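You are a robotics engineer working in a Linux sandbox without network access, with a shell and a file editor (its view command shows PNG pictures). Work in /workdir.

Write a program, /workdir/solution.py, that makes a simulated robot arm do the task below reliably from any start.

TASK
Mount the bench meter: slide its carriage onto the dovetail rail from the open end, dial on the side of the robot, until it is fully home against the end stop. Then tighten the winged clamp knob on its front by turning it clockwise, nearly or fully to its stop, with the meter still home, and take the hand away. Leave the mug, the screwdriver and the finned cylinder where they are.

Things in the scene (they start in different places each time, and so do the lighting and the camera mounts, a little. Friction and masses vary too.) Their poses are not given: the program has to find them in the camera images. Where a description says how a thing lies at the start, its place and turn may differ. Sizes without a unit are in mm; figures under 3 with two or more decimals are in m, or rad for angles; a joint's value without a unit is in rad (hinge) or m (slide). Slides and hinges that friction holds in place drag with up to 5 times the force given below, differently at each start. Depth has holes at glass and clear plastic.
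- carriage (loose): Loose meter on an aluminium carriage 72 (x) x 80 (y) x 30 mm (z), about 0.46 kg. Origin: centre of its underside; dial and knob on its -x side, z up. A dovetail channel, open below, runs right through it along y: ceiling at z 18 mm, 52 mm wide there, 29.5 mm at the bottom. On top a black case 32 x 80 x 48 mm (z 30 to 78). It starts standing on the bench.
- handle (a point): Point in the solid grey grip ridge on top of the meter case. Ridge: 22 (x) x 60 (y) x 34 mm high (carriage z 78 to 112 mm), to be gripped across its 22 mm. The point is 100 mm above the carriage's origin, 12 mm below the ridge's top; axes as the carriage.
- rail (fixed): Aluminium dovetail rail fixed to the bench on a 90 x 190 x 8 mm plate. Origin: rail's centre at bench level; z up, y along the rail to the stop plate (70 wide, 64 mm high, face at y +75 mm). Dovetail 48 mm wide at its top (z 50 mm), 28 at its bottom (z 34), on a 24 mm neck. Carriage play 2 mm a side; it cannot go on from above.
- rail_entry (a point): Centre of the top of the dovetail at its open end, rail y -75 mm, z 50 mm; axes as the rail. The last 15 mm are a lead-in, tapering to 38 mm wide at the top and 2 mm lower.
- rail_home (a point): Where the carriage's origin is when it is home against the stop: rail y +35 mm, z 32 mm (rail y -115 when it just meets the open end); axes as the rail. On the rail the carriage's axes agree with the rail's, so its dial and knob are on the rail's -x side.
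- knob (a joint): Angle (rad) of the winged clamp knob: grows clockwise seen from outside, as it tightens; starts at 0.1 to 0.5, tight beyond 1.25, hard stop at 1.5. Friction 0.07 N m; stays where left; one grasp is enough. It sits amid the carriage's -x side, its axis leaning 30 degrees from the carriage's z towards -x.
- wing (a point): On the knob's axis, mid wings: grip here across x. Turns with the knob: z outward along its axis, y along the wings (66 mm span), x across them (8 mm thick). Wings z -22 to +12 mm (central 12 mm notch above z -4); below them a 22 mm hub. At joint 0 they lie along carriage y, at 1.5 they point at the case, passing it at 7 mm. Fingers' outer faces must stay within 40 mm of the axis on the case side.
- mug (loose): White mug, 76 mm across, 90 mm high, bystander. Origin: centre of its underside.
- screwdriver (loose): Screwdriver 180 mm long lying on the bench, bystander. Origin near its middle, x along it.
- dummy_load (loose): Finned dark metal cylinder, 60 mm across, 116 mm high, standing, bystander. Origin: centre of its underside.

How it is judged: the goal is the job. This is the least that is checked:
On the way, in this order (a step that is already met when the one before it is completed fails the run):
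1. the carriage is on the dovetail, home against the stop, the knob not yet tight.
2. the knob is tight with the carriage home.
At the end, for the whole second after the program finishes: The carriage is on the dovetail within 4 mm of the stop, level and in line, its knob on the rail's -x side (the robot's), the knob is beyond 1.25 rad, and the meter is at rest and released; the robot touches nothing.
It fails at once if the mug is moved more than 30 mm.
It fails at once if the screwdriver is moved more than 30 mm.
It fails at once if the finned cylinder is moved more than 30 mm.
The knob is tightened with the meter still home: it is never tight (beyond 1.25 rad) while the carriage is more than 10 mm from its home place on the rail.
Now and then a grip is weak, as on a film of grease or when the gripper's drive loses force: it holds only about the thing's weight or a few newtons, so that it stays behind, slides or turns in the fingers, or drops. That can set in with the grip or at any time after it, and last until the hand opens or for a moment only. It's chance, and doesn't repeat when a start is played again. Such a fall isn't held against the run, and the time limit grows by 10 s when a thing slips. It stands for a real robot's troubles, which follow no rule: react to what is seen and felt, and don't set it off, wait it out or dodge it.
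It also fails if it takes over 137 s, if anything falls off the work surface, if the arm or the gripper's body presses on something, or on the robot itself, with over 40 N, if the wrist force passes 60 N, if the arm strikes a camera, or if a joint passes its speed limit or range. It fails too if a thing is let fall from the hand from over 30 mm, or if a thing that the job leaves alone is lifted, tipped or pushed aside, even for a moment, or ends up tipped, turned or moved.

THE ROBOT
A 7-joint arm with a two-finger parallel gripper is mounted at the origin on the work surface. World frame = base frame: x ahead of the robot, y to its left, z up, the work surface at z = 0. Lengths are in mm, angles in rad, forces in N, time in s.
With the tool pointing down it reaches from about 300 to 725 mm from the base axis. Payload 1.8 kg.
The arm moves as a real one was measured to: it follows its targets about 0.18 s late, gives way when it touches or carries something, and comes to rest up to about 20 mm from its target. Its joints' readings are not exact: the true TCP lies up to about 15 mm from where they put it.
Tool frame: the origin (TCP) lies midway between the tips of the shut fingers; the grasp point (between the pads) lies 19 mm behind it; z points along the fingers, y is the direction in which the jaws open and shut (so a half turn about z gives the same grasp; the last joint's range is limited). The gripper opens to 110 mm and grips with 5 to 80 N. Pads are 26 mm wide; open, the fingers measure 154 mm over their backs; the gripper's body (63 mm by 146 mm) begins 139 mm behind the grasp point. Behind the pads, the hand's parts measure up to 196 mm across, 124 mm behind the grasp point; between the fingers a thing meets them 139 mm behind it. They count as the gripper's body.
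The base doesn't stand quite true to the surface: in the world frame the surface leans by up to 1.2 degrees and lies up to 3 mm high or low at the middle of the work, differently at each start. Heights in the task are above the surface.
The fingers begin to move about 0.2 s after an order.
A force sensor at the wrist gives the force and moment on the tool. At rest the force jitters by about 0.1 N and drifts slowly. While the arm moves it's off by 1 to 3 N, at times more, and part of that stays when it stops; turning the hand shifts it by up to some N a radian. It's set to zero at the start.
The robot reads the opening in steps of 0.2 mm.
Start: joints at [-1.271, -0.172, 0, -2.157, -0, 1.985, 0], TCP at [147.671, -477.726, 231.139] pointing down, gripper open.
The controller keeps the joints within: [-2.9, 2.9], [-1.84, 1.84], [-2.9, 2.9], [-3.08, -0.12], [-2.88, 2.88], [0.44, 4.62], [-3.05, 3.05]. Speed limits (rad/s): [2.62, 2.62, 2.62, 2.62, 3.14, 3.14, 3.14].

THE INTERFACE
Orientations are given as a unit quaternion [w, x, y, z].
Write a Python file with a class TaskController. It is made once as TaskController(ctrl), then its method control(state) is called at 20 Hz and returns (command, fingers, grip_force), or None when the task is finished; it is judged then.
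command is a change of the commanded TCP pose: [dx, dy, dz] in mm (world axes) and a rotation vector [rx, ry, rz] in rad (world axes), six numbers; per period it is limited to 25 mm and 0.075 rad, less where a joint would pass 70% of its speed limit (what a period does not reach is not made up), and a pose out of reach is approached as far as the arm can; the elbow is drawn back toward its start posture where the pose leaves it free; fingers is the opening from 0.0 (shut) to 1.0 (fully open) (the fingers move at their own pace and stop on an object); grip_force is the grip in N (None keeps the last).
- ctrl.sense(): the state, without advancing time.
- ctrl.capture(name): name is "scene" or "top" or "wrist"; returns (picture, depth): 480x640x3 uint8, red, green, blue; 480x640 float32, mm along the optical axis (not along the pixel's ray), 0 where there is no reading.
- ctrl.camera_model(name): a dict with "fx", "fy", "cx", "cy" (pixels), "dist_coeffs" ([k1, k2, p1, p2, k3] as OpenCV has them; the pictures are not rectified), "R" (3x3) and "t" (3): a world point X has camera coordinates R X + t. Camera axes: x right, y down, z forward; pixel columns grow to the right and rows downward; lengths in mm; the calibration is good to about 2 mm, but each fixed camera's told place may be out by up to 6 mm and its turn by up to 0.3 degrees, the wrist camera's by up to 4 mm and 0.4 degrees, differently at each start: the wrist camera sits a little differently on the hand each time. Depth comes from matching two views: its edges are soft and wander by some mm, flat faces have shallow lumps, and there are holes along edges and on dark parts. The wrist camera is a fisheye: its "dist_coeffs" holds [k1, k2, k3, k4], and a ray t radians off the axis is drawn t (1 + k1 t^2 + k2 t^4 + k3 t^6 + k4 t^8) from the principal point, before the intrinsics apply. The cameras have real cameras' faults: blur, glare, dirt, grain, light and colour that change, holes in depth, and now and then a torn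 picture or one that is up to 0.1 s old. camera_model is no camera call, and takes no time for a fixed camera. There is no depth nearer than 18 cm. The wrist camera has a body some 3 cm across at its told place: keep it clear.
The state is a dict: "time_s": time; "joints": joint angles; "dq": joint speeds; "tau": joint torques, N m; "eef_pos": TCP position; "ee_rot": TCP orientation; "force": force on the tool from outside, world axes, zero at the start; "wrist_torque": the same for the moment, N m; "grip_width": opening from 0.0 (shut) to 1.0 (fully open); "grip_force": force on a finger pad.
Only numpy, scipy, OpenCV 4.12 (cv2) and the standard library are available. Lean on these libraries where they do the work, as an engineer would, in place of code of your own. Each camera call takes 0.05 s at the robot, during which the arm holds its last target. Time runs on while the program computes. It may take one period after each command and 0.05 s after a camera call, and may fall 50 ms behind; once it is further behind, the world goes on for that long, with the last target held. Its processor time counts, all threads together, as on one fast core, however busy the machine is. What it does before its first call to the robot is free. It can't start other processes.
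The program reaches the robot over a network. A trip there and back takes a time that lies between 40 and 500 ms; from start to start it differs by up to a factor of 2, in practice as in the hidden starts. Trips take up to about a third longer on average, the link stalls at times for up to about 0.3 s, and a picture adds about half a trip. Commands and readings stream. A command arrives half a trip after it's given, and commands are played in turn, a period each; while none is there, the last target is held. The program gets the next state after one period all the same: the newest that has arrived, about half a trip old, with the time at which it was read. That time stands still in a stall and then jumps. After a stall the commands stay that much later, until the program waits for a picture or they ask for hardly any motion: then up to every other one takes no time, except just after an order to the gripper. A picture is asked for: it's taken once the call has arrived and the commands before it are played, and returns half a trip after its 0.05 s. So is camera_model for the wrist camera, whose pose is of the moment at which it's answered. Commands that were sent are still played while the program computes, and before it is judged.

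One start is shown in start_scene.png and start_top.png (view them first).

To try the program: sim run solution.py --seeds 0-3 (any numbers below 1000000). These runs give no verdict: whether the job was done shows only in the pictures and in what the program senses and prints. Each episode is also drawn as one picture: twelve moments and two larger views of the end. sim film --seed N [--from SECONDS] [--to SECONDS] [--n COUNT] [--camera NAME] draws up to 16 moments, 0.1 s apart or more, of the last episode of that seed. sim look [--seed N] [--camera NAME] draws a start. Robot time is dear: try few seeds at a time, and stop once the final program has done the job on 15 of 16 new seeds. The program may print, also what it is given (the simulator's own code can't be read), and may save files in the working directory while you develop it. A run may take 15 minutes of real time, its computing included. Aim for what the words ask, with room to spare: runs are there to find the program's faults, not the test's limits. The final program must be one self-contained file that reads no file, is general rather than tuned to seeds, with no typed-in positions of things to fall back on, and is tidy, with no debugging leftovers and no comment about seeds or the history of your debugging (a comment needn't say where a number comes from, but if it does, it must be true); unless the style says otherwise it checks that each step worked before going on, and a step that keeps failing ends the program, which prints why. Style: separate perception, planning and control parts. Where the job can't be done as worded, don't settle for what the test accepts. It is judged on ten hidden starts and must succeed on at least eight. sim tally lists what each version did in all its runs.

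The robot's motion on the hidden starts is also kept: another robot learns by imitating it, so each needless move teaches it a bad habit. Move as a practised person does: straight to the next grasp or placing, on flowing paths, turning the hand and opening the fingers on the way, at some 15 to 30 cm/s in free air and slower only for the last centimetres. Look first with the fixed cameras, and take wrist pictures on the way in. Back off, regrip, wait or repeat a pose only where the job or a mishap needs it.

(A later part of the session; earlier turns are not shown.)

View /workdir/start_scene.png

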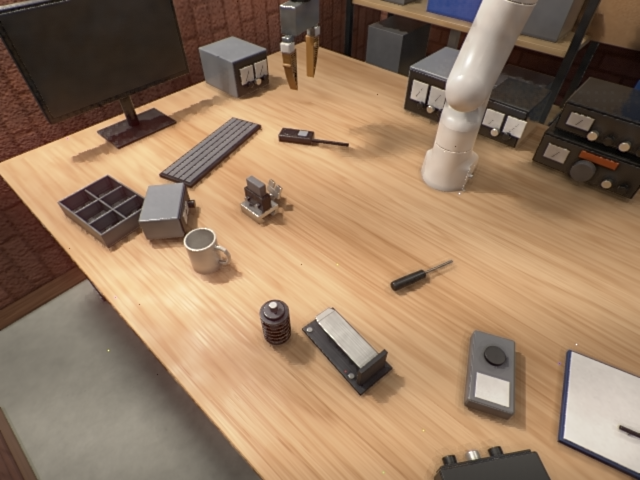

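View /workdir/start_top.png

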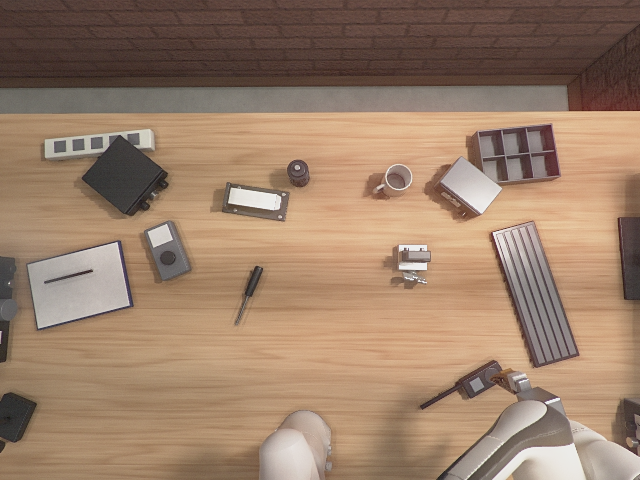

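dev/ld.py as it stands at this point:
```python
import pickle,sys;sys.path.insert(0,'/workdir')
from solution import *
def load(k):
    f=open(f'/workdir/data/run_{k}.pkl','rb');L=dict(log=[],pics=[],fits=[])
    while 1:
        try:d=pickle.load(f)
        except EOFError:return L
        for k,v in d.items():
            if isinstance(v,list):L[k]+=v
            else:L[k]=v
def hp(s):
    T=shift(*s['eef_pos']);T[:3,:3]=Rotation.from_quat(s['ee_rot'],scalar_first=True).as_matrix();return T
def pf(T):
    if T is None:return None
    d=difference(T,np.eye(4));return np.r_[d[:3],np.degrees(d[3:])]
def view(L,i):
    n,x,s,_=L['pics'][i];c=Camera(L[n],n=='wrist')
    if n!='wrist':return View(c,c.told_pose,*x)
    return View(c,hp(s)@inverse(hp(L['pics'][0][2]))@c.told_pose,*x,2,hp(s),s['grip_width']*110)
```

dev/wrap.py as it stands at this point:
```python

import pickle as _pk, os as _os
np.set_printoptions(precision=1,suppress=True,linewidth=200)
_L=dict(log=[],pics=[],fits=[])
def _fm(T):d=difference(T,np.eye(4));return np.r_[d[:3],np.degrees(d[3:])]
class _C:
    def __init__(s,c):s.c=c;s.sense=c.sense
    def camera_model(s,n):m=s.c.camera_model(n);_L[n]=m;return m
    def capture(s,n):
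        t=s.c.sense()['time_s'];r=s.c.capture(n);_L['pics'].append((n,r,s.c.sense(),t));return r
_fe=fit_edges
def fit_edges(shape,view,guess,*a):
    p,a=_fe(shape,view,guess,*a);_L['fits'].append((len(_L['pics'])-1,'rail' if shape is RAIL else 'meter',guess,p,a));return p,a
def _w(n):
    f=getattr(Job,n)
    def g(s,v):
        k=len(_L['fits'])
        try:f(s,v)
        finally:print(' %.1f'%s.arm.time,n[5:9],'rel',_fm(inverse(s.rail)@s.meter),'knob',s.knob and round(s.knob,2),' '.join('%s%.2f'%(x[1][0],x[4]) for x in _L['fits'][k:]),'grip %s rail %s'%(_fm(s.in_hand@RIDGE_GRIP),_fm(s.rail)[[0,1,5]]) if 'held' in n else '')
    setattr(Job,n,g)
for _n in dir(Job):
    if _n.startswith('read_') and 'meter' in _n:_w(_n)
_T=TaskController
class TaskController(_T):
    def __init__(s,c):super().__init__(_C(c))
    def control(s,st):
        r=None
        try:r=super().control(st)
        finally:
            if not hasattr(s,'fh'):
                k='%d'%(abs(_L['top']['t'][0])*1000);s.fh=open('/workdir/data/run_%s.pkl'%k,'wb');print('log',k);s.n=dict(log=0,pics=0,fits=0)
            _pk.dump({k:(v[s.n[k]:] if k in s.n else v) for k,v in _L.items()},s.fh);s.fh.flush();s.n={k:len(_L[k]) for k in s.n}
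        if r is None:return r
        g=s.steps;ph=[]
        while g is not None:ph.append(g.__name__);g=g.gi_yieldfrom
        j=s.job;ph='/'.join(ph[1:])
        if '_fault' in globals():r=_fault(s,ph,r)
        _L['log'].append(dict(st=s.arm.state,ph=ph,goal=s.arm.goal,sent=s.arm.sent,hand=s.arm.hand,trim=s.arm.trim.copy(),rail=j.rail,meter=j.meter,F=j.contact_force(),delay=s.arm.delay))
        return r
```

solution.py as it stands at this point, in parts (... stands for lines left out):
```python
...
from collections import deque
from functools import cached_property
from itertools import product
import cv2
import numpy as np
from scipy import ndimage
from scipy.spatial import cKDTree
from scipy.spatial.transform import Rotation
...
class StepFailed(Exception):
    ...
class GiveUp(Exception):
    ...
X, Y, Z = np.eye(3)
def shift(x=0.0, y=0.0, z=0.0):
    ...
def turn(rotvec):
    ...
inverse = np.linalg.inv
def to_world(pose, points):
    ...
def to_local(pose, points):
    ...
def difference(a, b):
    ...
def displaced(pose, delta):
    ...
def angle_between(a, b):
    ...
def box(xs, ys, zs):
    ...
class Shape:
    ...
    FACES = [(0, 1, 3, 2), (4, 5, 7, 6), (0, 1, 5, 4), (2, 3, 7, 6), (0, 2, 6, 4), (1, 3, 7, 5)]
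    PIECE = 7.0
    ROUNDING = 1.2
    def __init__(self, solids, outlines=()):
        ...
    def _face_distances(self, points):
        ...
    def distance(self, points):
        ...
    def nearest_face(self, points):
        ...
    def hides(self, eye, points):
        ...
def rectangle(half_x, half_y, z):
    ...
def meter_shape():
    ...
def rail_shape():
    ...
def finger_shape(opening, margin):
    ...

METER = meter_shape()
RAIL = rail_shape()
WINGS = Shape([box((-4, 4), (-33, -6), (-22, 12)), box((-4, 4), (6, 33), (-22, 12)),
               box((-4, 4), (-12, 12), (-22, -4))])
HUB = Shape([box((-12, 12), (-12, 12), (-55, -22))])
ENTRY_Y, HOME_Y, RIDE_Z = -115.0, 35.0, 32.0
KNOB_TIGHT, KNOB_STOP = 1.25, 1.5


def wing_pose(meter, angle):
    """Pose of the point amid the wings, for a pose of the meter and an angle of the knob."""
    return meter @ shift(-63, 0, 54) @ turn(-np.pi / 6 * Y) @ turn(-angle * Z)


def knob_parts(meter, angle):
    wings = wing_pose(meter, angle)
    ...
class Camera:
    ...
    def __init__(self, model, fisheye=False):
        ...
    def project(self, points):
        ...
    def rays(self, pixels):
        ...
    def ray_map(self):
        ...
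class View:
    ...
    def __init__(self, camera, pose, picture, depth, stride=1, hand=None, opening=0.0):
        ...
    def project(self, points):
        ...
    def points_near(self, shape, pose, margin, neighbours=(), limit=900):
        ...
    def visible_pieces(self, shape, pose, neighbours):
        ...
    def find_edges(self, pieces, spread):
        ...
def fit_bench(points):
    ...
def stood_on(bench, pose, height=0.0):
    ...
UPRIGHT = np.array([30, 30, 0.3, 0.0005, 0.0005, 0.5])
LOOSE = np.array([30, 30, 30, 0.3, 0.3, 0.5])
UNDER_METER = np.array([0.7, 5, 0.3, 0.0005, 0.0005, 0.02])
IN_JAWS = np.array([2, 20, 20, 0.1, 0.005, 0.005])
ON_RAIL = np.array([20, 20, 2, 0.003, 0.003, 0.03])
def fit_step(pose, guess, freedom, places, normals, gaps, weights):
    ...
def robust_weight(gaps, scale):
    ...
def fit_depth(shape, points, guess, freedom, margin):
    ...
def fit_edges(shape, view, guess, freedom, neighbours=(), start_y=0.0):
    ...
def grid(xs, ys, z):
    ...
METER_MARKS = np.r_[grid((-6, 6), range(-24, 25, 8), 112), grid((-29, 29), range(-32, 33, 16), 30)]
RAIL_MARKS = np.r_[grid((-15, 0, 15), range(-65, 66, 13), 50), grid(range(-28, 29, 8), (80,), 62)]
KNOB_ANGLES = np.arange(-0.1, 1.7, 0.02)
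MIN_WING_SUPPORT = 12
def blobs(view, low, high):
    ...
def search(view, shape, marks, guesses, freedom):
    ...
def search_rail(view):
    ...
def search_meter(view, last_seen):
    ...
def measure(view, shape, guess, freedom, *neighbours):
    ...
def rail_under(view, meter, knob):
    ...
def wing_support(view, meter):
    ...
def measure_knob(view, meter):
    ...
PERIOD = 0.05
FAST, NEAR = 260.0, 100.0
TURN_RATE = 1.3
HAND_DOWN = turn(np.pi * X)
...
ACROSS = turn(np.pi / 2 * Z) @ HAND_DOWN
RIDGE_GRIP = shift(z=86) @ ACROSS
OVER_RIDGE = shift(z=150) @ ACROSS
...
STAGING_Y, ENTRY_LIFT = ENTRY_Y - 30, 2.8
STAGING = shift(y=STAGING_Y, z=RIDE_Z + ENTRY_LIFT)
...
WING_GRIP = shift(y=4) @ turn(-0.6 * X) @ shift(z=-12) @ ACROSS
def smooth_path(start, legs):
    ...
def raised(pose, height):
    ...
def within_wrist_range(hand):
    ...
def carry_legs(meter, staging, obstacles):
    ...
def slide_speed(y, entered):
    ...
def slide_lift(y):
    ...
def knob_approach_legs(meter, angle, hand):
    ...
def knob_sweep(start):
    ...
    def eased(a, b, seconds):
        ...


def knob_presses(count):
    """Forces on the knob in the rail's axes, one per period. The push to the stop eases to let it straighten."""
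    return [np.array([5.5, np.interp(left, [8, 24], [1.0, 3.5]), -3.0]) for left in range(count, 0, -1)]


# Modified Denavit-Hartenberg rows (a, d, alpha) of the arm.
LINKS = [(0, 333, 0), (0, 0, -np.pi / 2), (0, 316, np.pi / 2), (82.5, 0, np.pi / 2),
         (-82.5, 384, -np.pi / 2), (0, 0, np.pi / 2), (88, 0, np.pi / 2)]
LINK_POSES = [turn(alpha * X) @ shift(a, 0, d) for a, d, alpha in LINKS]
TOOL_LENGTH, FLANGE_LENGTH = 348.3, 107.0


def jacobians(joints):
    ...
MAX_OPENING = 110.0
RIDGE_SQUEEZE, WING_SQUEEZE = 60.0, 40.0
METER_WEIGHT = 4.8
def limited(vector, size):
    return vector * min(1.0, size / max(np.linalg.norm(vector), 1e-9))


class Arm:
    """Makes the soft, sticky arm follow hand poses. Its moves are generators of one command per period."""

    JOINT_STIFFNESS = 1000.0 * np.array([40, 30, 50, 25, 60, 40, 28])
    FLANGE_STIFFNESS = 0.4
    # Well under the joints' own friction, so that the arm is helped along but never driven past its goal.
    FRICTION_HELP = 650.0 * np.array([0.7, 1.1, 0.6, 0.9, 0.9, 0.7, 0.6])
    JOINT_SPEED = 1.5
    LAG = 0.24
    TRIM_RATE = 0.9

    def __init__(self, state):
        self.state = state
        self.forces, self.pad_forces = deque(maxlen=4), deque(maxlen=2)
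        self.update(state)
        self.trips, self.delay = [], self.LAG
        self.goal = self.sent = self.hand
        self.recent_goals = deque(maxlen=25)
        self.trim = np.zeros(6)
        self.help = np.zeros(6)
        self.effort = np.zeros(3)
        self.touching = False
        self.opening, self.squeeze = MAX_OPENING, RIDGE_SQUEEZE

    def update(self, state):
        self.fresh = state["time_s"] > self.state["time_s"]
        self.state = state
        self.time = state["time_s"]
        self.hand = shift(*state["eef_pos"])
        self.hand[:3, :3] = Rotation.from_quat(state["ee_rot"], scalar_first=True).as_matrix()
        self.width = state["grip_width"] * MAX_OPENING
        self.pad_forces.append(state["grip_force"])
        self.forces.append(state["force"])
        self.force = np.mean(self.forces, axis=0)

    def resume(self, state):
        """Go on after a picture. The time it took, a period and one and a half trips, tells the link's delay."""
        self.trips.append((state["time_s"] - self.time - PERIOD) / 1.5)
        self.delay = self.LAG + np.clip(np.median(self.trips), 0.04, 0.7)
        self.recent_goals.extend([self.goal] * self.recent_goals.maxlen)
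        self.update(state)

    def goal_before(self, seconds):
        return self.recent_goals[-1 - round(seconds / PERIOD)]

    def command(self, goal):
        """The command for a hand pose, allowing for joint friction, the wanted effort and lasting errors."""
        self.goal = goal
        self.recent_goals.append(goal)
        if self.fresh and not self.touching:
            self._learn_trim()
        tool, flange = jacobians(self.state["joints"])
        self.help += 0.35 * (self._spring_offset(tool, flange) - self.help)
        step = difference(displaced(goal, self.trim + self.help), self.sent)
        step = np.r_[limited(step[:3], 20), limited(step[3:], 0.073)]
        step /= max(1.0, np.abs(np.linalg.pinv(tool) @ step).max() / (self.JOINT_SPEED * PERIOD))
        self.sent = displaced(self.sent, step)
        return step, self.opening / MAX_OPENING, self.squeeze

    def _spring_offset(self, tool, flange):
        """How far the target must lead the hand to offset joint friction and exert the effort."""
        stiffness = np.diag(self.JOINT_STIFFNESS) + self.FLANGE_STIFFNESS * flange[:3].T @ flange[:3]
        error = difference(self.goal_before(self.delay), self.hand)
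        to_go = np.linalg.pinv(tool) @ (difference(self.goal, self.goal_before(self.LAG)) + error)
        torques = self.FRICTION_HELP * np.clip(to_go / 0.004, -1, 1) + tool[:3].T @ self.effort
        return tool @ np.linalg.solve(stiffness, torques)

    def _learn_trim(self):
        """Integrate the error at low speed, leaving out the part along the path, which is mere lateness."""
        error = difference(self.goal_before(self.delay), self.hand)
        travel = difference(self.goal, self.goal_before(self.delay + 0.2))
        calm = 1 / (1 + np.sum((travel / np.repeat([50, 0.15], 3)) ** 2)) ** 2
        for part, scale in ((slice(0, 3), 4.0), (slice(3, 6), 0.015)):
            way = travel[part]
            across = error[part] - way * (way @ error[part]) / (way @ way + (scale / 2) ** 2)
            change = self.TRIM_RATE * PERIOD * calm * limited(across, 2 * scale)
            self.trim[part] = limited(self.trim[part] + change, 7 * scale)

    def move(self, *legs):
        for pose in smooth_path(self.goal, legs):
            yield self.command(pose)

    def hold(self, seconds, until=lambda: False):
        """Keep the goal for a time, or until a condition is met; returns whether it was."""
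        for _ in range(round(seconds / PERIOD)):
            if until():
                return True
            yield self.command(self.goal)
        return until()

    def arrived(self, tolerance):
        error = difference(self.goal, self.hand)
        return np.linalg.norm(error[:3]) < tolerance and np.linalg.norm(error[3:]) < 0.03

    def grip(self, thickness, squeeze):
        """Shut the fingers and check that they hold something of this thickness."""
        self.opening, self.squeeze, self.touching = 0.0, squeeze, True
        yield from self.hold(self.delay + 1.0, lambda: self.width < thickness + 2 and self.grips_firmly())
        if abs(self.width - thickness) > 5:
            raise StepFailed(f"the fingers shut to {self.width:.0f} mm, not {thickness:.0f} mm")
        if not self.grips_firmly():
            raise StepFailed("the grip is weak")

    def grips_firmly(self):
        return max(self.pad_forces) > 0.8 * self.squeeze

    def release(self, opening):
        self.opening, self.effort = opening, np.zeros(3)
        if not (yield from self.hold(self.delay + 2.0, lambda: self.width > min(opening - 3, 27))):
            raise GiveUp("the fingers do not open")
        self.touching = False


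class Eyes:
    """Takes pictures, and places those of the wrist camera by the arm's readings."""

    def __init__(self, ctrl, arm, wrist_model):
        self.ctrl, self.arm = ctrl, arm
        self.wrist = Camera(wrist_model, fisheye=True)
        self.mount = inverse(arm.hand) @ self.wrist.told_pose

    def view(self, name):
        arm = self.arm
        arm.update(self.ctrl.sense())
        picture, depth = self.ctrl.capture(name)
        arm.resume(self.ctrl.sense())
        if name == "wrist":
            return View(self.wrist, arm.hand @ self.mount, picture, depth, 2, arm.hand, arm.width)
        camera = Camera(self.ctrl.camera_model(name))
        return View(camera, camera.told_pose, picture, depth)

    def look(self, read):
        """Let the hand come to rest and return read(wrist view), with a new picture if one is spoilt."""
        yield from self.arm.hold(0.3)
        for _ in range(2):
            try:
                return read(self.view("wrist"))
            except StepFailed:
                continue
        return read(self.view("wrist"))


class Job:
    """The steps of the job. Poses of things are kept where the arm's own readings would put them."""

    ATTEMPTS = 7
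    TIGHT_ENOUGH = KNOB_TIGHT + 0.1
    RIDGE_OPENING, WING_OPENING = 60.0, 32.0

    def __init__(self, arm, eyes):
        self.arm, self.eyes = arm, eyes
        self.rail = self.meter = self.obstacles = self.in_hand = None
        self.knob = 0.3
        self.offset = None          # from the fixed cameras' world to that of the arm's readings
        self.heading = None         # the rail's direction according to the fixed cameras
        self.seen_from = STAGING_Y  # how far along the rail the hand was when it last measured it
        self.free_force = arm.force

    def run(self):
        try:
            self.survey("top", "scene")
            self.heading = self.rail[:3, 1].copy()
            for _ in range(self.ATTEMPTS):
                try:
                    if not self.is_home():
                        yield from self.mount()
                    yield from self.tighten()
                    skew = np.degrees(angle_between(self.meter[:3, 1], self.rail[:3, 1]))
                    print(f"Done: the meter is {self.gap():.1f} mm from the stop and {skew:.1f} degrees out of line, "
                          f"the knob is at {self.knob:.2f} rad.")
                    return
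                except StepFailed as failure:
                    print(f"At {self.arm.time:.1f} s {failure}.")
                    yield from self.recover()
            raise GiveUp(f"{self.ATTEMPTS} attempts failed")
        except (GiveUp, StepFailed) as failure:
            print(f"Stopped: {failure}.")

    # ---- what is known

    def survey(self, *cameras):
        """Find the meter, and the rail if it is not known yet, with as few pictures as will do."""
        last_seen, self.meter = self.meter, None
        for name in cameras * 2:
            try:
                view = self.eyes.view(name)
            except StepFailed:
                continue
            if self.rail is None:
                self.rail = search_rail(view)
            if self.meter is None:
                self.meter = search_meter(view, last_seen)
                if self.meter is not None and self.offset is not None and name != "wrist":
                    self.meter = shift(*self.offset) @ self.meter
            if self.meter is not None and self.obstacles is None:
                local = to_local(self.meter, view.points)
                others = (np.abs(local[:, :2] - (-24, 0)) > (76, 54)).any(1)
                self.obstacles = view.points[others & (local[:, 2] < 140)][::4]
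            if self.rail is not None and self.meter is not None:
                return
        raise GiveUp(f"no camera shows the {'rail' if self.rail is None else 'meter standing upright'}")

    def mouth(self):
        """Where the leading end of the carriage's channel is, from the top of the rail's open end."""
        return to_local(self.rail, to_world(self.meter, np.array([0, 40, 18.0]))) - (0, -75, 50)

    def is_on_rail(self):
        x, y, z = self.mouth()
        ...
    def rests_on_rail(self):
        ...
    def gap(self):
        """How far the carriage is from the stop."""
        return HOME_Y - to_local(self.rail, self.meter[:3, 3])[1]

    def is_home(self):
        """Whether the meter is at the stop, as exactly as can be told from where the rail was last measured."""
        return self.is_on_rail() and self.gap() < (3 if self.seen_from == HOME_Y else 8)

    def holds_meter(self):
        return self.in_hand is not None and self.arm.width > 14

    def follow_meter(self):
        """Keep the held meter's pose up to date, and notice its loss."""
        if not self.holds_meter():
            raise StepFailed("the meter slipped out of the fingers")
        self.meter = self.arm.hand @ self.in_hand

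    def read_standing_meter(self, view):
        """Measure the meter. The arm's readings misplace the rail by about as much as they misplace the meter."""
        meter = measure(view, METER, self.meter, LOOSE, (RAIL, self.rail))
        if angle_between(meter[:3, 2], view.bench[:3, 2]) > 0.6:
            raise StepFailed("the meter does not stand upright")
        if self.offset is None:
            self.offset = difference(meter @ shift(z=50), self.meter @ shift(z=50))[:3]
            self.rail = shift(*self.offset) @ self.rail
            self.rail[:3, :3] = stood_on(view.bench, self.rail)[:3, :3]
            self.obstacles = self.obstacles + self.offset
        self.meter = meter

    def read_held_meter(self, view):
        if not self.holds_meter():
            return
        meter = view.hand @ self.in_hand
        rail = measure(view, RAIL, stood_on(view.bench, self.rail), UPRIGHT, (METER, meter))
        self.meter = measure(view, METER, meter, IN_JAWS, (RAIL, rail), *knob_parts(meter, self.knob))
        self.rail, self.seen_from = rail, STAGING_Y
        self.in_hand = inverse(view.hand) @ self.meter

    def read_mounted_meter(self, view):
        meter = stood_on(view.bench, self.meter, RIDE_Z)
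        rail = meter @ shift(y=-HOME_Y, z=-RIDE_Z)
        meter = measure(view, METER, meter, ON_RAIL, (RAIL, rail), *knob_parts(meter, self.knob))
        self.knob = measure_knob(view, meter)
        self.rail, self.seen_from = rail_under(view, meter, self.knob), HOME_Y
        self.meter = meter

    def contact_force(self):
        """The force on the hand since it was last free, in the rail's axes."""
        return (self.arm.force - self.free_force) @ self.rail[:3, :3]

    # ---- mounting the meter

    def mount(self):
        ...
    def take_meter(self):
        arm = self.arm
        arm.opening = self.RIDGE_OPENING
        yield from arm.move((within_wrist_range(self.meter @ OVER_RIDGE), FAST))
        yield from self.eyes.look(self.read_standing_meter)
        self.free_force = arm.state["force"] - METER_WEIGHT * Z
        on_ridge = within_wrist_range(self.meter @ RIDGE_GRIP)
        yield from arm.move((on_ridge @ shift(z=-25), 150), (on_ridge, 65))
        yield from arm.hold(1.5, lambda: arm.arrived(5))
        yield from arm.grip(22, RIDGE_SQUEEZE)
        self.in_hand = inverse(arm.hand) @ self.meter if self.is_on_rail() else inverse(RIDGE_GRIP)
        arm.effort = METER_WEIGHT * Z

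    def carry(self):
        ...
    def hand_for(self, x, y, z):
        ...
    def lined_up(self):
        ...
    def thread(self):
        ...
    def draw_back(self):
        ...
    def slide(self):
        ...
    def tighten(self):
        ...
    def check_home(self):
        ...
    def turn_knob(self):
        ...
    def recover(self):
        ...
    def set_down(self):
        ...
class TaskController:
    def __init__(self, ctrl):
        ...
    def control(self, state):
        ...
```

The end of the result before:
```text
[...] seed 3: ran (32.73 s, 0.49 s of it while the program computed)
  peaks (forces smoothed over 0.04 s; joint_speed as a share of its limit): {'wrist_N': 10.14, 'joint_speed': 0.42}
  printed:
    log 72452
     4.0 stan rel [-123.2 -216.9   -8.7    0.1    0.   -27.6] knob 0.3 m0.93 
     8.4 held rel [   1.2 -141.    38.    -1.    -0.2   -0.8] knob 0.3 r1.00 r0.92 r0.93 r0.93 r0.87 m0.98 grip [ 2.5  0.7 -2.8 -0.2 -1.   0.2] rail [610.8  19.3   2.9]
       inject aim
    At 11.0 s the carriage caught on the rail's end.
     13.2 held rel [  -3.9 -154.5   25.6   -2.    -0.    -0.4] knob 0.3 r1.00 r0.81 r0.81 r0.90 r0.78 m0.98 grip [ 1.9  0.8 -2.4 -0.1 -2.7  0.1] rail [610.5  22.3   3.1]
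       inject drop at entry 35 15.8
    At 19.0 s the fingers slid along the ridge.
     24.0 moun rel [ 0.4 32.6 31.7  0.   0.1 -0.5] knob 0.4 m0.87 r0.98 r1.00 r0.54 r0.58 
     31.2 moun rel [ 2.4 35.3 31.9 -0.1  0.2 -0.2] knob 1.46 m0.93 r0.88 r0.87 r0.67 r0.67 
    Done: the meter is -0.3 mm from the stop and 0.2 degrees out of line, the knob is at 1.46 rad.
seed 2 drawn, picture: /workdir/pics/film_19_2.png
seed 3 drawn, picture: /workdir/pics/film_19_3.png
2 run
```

```bash
cd /workdir; cp solution.py dev/before_refactor.py; python3 - <<'E'
import re
s=open('solution.py').read()
def cut(a,b):
    global s
    i=s.index(a);j=s.index(b,i);t=s[i:j];s=s[:i]+s[j:];return t
def rep(a,b):
    global s
    assert s.count(a)==1,a;s=s.replace(a,b)
bar='# '+'='*72
kin=cut('# Modified Denavit',bar+' control');rep(bar+' perception',kin+bar+' perception')
queries=cut('    def mouth(self)','    def holds_meter');reads=cut('    def read_standing_meter','    def contact_force')
reads=reads.replace("        if not self.holds_meter():\n","        if view.opening < EMPTY_WIDTH:\n")
cut('        self.rail = self.meter = self.obstacles','        self.free_force = arm.force')
cut('    def survey(','    def holds_meter')
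rep("            self.heading = self.rail[:3, 1].copy()\n","")
i=s.index('class Job:');head,job=s[:i],s[i:]
job=re.sub(r'self\.(rail|meter|knob|in_hand|obstacles|heading|seen_from|mouth|is_on_rail|rests_on_rail|gap|is_home|read_\w+_meter)\b',r'self.scene.\1',job)
parts=re.split(r'(?m)^(?=    def )',job)
for k,p in enumerate(parts):
    if 'self.scene' not in p:continue
    if '        arm = self.arm\n' in p:
        parts[k]=p.replace('self.scene','scene').replace('        arm = self.arm\n','        arm, scene = self.arm, self.scene\n')
    elif p.count('self.scene')>=3:
        m=re.match(r'    def .*\n(        """[\s\S]*?"""\n)?',p);parts[k]=m[0]+'        scene = self.scene\n'+p[m.end():].replace('self.scene','scene')
s=head+''.join(parts)
rep("        self.free_force = arm.force\n","        self.scene = Scene()\n        self.free_force = arm.force\n")
rep('"""The steps of the job. Poses of things are kept where the arm\'s own readings would put them."""','"""The steps of the job, each checked before the next."""')
rep("# ---- what is known","# ---- looking and feeling")
rep("    def holds_meter",'''    def survey(self, *cameras):
        """Find the meter, and the rail if it is not known yet, with as few pictures as will do."""
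        scene = self.scene
        scene.forget_meter()
        for name in cameras * 2:
            try:
                scene.read_overview(self.eyes.view(name))
            except StepFailed:
                continue
            if scene.rail is not None and scene.meter is not None:
                return
        raise GiveUp(f"no camera shows the {'rail' if scene.rail is None else 'meter standing upright'}")

    def holds_meter''')
rep("self.arm.width > 14","self.arm.width >= EMPTY_WIDTH")
rep("KNOB_TIGHT, KNOB_STOP = 1.25, 1.5\n","KNOB_TIGHT, KNOB_STOP = 1.25, 1.5\n# Fingers shut further than this do not hold the ridge.\nEMPTY_WIDTH = 14.0\n")
rep(bar+' planning','''class Scene:
    """What is known of the things. Poses are kept where the arm's own readings would put them."""

    def __init__(self):
        self.rail = self.meter = self.last_meter = self.obstacles = None
        self.in_hand = None         # the meter's pose in the tool frame while it is held
        self.knob = 0.3             # the middle of its starting range until it is measured
        self.offset = None          # from the fixed cameras' world to that of the arm's readings
        self.heading = None         # the rail's direction according to the fixed cameras
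        self.seen_from = STAGING_Y  # how far along the rail the hand was when it last measured it

'''+queries+'''    def forget_meter(self):
        self.last_meter, self.meter = self.meter, None

    def read_overview(self, view):
        """Search a whole view for whatever is not known."""
        if self.rail is None:
            self.rail = search_rail(view)
            if self.rail is not None:
                self.heading = self.rail[:3, 1].copy()
        if self.meter is None:
            self.meter = search_meter(view, self.last_meter)
            if self.meter is not None and self.offset is not None and view.hand is None:
                self.meter = shift(*self.offset) @ self.meter
        if self.meter is not None and self.obstacles is None:
            local = to_local(self.meter, view.points)
            others = (np.abs(local[:, :2] - (-24, 0)) > (76, 54)).any(1)
            self.obstacles = view.points[others & (local[:, 2] < 140)][::4]

'''+reads+'\n'+bar+' planning')
rep("so that the arm is helped along but never driven past its goal.","so that this help alone cannot set the arm moving.")
rep('''                    print(f"Done: the meter is {scene.gap():.1f} mm from the stop and {skew:.1f} degrees out of line, "
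                          f"the knob is at {scene.knob:.2f} rad.")''','''                    print(f"Done. Measured: gap {scene.gap():.1f} mm, skew {skew:.1f} degrees, "
                          f"knob {scene.knob:.2f} rad.")''')
open('solution.py','w').write(s)
w=open('dev/wrap.py').read().replace('Job','Scene').replace("' %.1f'%s.arm.time,","' ',").replace("rail=j.rail,meter=j.meter","rail=j.scene.rail,meter=j.scene.meter");open('dev/wrap.py','w').write(w)
E
awk 'length>120' solution.py; python3 - <<'E'
import sys;sys.path.insert(0,'/workdir/dev')
from ld import *
import solution,symtable,builtins,ast
src=open('/workdir/solution.py').read()
def walk(t):
    for y in t.get_symbols():
        if y.is_global() and y.is_referenced() and not hasattr(solution,y.get_name()) and not hasattr(builtins,y.get_name()):print('undefined',t.get_name(),y.get_name())
    for c in t.get_children():walk(c)
walk(symtable.symtable(src,'s','exec'))
for c in ast.parse(src).body:
    if isinstance(c,ast.ClassDef):
        A=[n for n in ast.walk(c) if isinstance(n,ast.Attribute) and getattr(n.value,'id','')=='self']
        print(c.name,{n.attr for n in A}-{n.attr for n in A if isinstance(n.ctx,ast.Store)}-set(dir(getattr(solution,c.name))))
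I=[]
for k in (34078,72452):
    L=load(k);n=len(L['pics'])-1;v=view(L,n);F=[f for f in L['fits'] if f[0]==n];m=F[0][3];r=max(F[1:],key=lambda f:f[4])[3]
    big=cv2.resize((255*(L['pics'][n][1][0][...,::-1]/255)**.7).astype('u1'),None,fx=5,fy=5,interpolation=cv2.INTER_CUBIC)
    for sh,p,nb,c in((RAIL,r,(METER,m),(0,255,0)),(METER,m,(RAIL,r),(0,0,255))):
        for q in v.project(to_world(p,v.visible_pieces(sh,p,[nb]).mean(1))):cv2.circle(big,tuple((q*5+2).astype(int)),2,c,-1)
    u=(v.project(to_world(r,np.array([[0,0,40.]])))[0]*5).astype(int);I.append(big[u[1]-330:u[1]+330,u[0]-650:u[0]+650]);print([(round(f[4],2),round((inverse(f[3])@m)[1,3],1)) for f in F[1:]])
cv2.imwrite('/workdir/pics/a.png',np.vstack(I))
E
```

View /workdir/pics/a.png

```text
undefined top a
undefined top d
undefined top alpha
StepFailed set()
GiveUp set()
Shape set()
Camera set()
View set()
Scene set()
Arm set()
Eyes set()
Job set()
TaskController set()
[(np.float64(0.93), np.float64(37.1)), (np.float64(0.92), np.float64(34.7)), (np.float64(0.75), np.float64(24.9)), (np.float64(0.77), np.float64(19.5))]
[(np.float64(0.88), np.float64(35.3)), (np.float64(0.87), np.float64(35.3)), (np.float64(0.67), np.float64(21.8)), (np.float64(0.67), np.float64(21.7))]
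```

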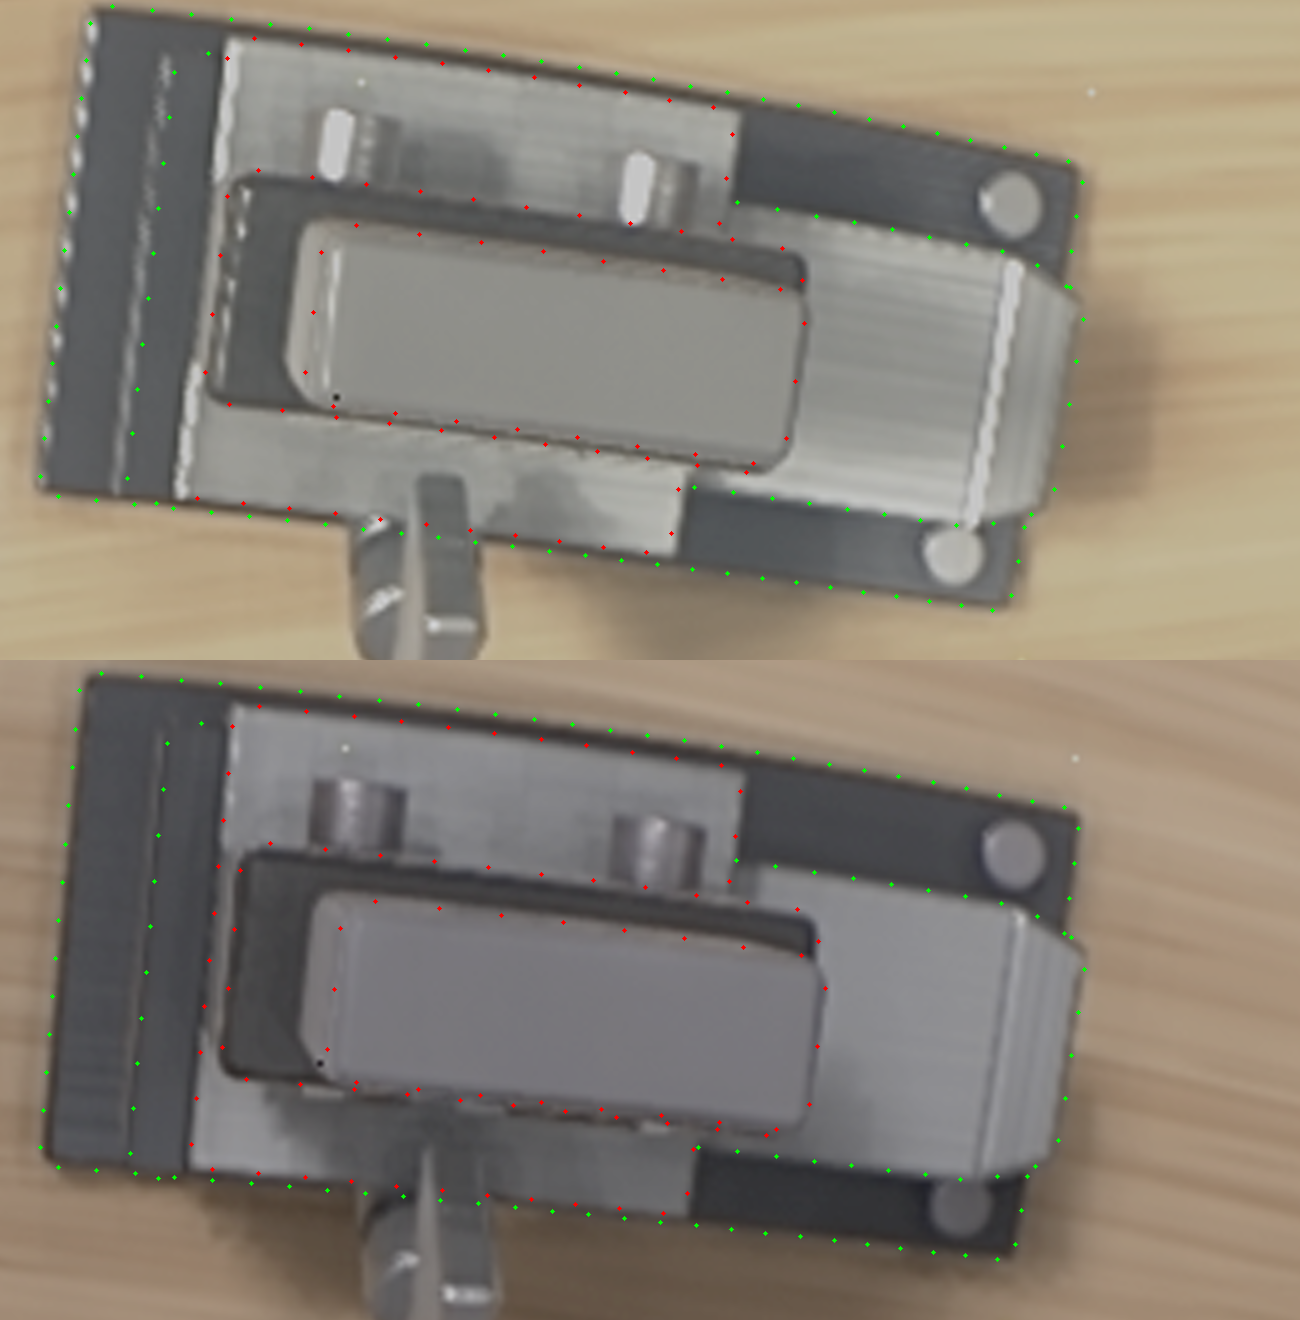

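```bash
cd /workdir; sim run solution.py --seeds 100-103
```

```text
seed 100: ran (28.88 s, 0.29 s of it while the program computed)
  peaks (forces smoothed over 0.04 s; joint_speed as a share of its limit): {'wrist_N': 13.34, 'joint_speed': 0.35}
  printed:
    Done. Measured: gap -0.4 mm, skew 0.3 degrees, knob 1.46 rad.
seed 101: ran (26.52 s, 0.35 s of it while the program computed)
  peaks (forces smoothed over 0.04 s; joint_speed as a share of its limit): {'wrist_N': 13.71, 'joint_speed': 0.4}
  printed:
    Done. Measured: gap -0.6 mm, skew 0.1 degrees, knob 1.46 rad.
seed 102: ran (29.15 s, 0.31 s of it while the program computed)
  peaks (forces smoothed over 0.04 s; joint_speed as a share of its limit): {'wrist_N': 12.51, 'joint_speed': 0.38}
  printed:
    Done. Measured: gap 0.1 mm, skew 0.2 degrees, knob 1.48 rad.
seed 103: ran (26.17 s, 0.29 s of it while the program computed)
  peaks (forces smoothed over 0.04 s; joint_speed as a share of its limit): {'wrist_N': 10.25, 'joint_speed': 0.4}
  printed:
    Done. Measured: gap -0.4 mm, skew 0.0 degrees, knob 1.50 rad.
seed 100 drawn, picture: /workdir/pics/film_23_100.png
seed 101 drawn, picture: /workdir/pics/film_23_101.png
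seed 102 drawn, picture: /workdir/pics/film_23_102.png
seed 103 drawn, picture: /workdir/pics/film_23_103.png
4 run
```

```bash
cd /workdir; sim run solution.py --seeds 104-109
```

View /workdir/pics/film_23_102.png

```text
seed 104: ran (29.62 s, 0.29 s of it while the program computed)
  peaks (forces smoothed over 0.04 s; joint_speed as a share of its limit): {'wrist_N': 12.93, 'joint_speed': 0.3}
  printed:
    Done. Measured: gap -0.4 mm, skew 0.1 degrees, knob 1.46 rad.
seed 105: ran (26.39 s, 0.33 s of it while the program computed)
  peaks (forces smoothed over 0.04 s; joint_speed as a share of its limit): {'wrist_N': 12.19, 'joint_speed': 0.36}
  printed:
    Done. Measured: gap 0.2 mm, skew 1.4 degrees, knob 1.42 rad.
seed 106: ran (26.38 s, 0.36 s of it while the program computed)
  peaks (forces smoothed over 0.04 s; joint_speed as a share of its limit): {'wrist_N': 13.77, 'joint_speed': 0.41}
  printed:
    Done. Measured: gap -0.2 mm, skew 0.2 degrees, knob 1.50 rad.
seed 107: ran (26.87 s, 0.33 s of it while the program computed)
  peaks (forces smoothed over 0.04 s; joint_speed as a share of its limit): {'wrist_N': 10.64, 'joint_speed': 0.44}
  printed:
    Done. Measured: gap -0.4 mm, skew 0.1 degrees, knob 1.48 rad.
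seed 108: ran (28.41 s, 0.37 s of it while the program computed)
  peaks (forces smoothed over 0.04 s; joint_speed as a share of its limit): {'wrist_N': 12.73, 'joint_speed': 0.37}
  printed:
    Done. Measured: gap -0.5 mm, skew 0.3 degrees, knob 1.48 rad.
seed 109: ran (30.42 s, 0.33 s of it while the program computed)
  peaks (forces smoothed over 0.04 s; joint_speed as a share of its limit): {'wrist_N': 13.51, 'joint_speed': 0.35}
  printed:
    Done. Measured: gap 0.5 mm, skew 0.1 degrees, knob 1.44 rad.
seed 104 drawn, picture: /workdir/pics/film_29_104.png
seed 105 drawn, picture: /workdir/pics/film_29_105.png
seed 106 drawn, picture: /workdir/pics/film_29_106.png
seed 107 drawn, picture: /workdir/pics/film_29_107.png
seed 108 drawn, picture: /workdir/pics/film_29_108.png
seed 109 drawn, picture: /workdir/pics/film_29_109.png
6 run
```

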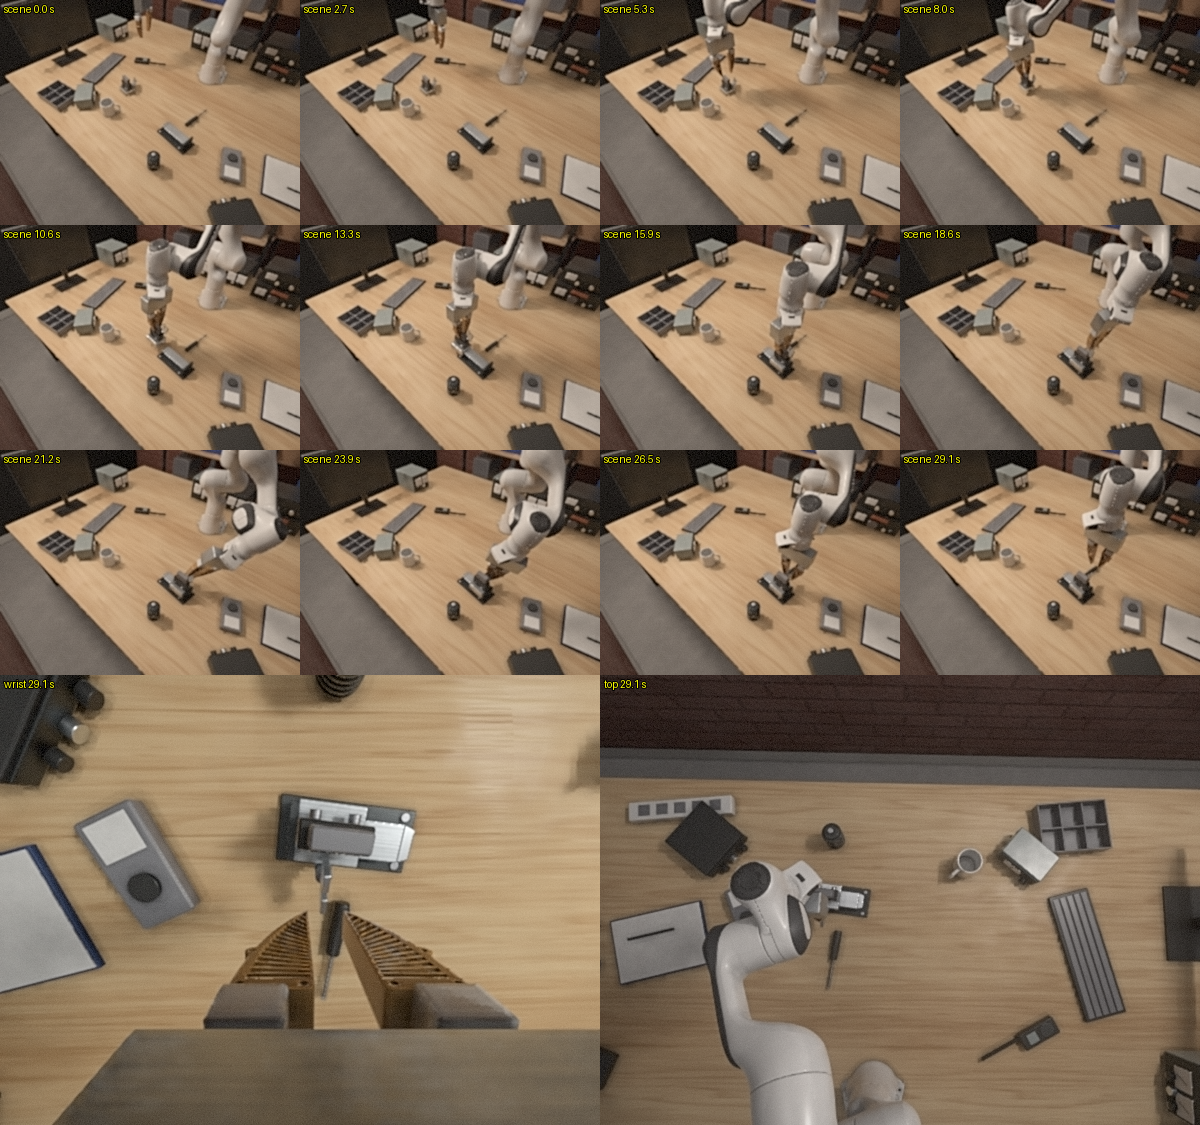

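```bash
cd /workdir; sim run solution.py --seeds 110-115; sim tally | tail -8; python3 - <<'E'
import cv2,glob,numpy as np
T=[]
for s in range(100,116):
    im=cv2.imread(glob.glob(f'pics/film_*_{s}.png')[0])
    t=np.hstack([im[:225,:300],im[450:675,900:],im[730:955,200:500]]);cv2.putText(t,str(s),(605,20),0,.7,(0,0,255),2);T.append(t)
cv2.imwrite('pics/a.png',np.vstack([np.hstack(T[k:k+2]) for k in range(0,16,2)]))
E
```

View /workdir/pics/a.png

```text
seed 110: ran (27.1 s, 0.35 s of it while the program computed)
  peaks (forces smoothed over 0.04 s; joint_speed as a share of its limit): {'wrist_N': 13.25, 'joint_speed': 0.32}
  printed:
    Done. Measured: gap -0.5 mm, skew 0.3 degrees, knob 1.48 rad.
seed 111: ran (27.01 s, 0.37 s of it while the program computed)
  peaks (forces smoothed over 0.04 s; joint_speed as a share of its limit): {'wrist_N': 13.64, 'joint_speed': 0.39}
  printed:
    Done. Measured: gap -0.5 mm, skew 0.1 degrees, knob 1.48 rad.
seed 112: ran (35.63 s, 0.33 s of it while the program computed)
  peaks (forces smoothed over 0.04 s; joint_speed as a share of its limit): {'wrist_N': 12.5, 'joint_speed': 0.37}
  printed:
    At 8.5 s the meter slipped out of the fingers.
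    Done. Measured: gap 0.6 mm, skew 2.5 degrees, knob 1.42 rad.
seed 113: ran (28.02 s, 0.35 s of it while the program computed)
  peaks (forces smoothed over 0.04 s; joint_speed as a share of its limit): {'wrist_N': 10.02, 'joint_speed': 0.42}
  printed:
    Done. Measured: gap -0.6 mm, skew 0.1 degrees, knob 1.48 rad.
seed 114: ran (28.88 s, 0.33 s of it while the program computed)
  peaks (forces smoothed over 0.04 s; joint_speed as a share of its limit): {'wrist_N': 12.77, 'joint_speed': 0.35}
  printed:
    Done. Measured: gap -0.5 mm, skew 0.2 degrees, knob 1.48 rad.
seed 115: ran (29.26 s, 0.33 s of it while the program computed)
  peaks (forces smoothed over 0.04 s; joint_speed as a share of its limit): {'wrist_N': 15.47, 'joint_speed': 0.4}
  printed:
    Done. Measured: gap -0.5 mm, skew 0.5 degrees, knob 1.50 rad.
seed 110 drawn, picture: /workdir/pics/film_35_110.png
seed 111 drawn, picture: /workdir/pics/film_35_111.png
seed 112 drawn, picture: /workdir/pics/film_35_112.png
seed 113 drawn, picture: /workdir/pics/film_35_113.png
seed 114 drawn, picture: /workdir/pics/film_35_114.png
seed 115 drawn, picture: /workdir/pics/film_35_115.png
6 run
version 5, dev/logged.py: 1 runs, on seeds 3; peak wrist force 60 N, highest fall 0 mm, largest shift of a thing to be left alone 0 mm
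version 6, dev/logged.py: 1 runs, on seeds 3; peak wrist force 7 N, highest fall 0 mm, largest shift of a thing to be left alone 0 mm
version 7, dev/logged.py: 1 runs, on seeds 3; peak wrist force 9 N, highest fall 0 mm, largest shift of a thing to be left alone 0 mm
version 8, dev/logged.py: 1 runs, on seeds 3; peak wrist force 10 N, highest fall 0 mm, largest shift of a thing to be left alone 0 mm
version 9, dev/logged.py: 4 runs, on seeds 0-3; peak wrist force 14 N, highest fall 0 mm, largest shift of a thing to be left alone 0 mm
version 10, dev/logged.py: 4 runs, on seeds 0-3; peak wrist force 16 N, highest fall 24 mm, largest shift of a thing to be left alone 0 mm
version 11, dev/logged.py: 2 runs, on seeds 2-3; peak wrist force 12 N, highest fall 1 mm, largest shift of a thing to be left alone 0 mm
version 12, solution.py as it stands: 16 runs, on seeds 100-115; peak wrist force 16 N, highest fall 17 mm, largest shift of a thing to be left alone 0 mm
```

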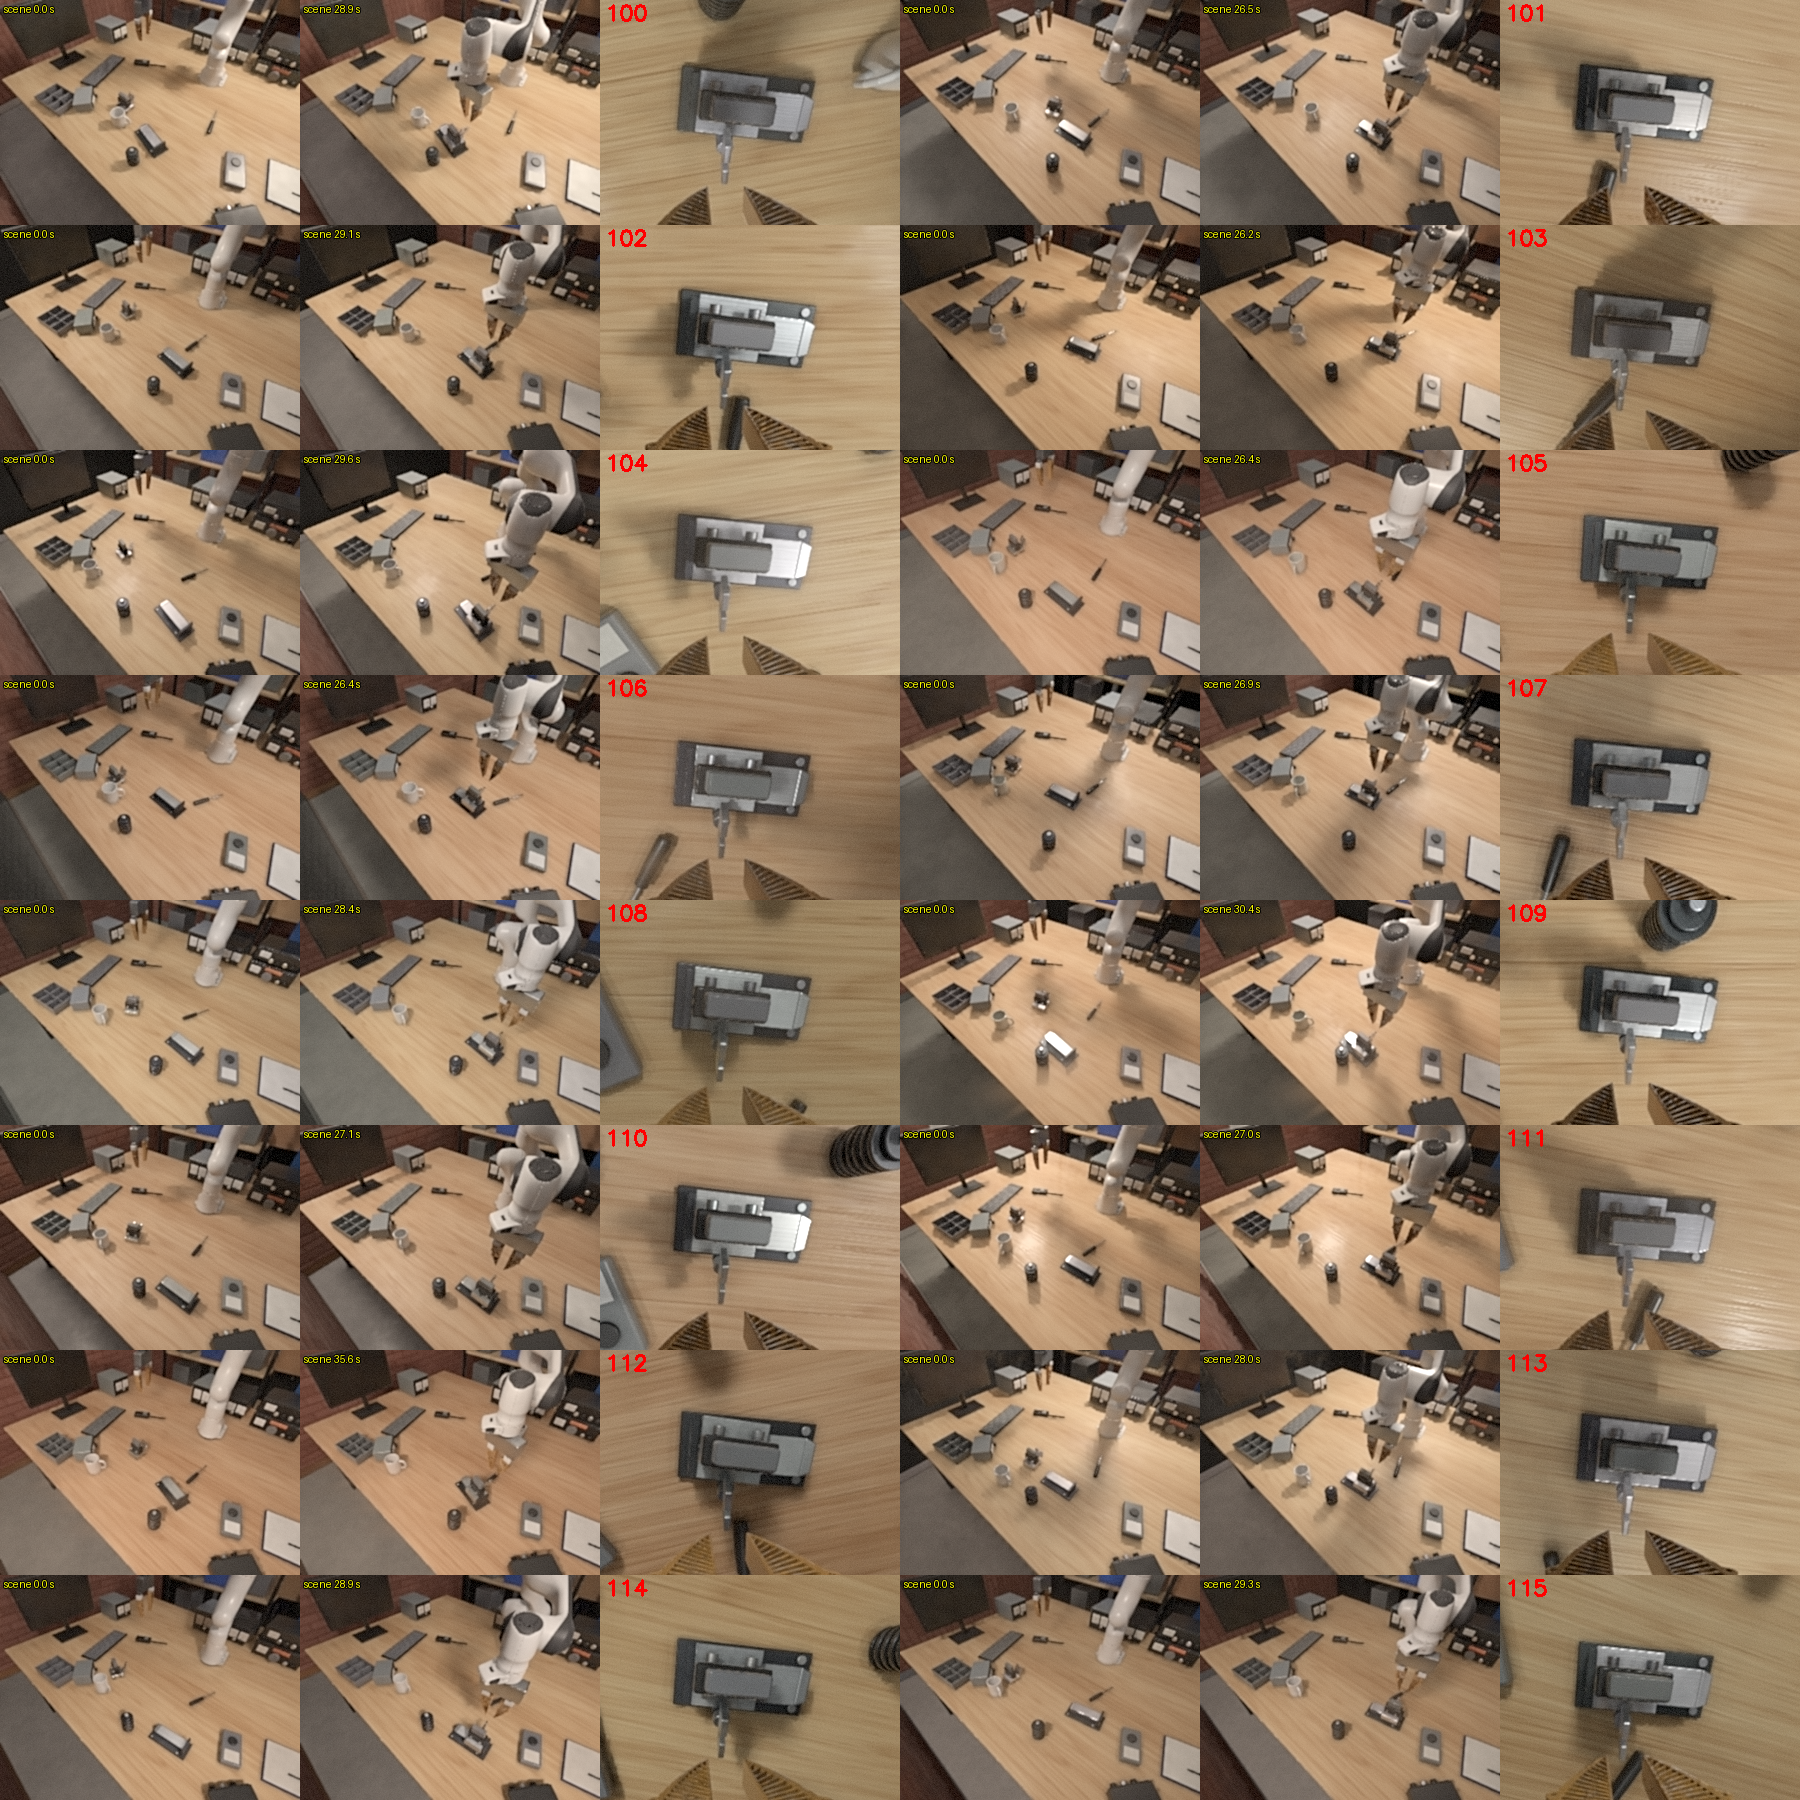

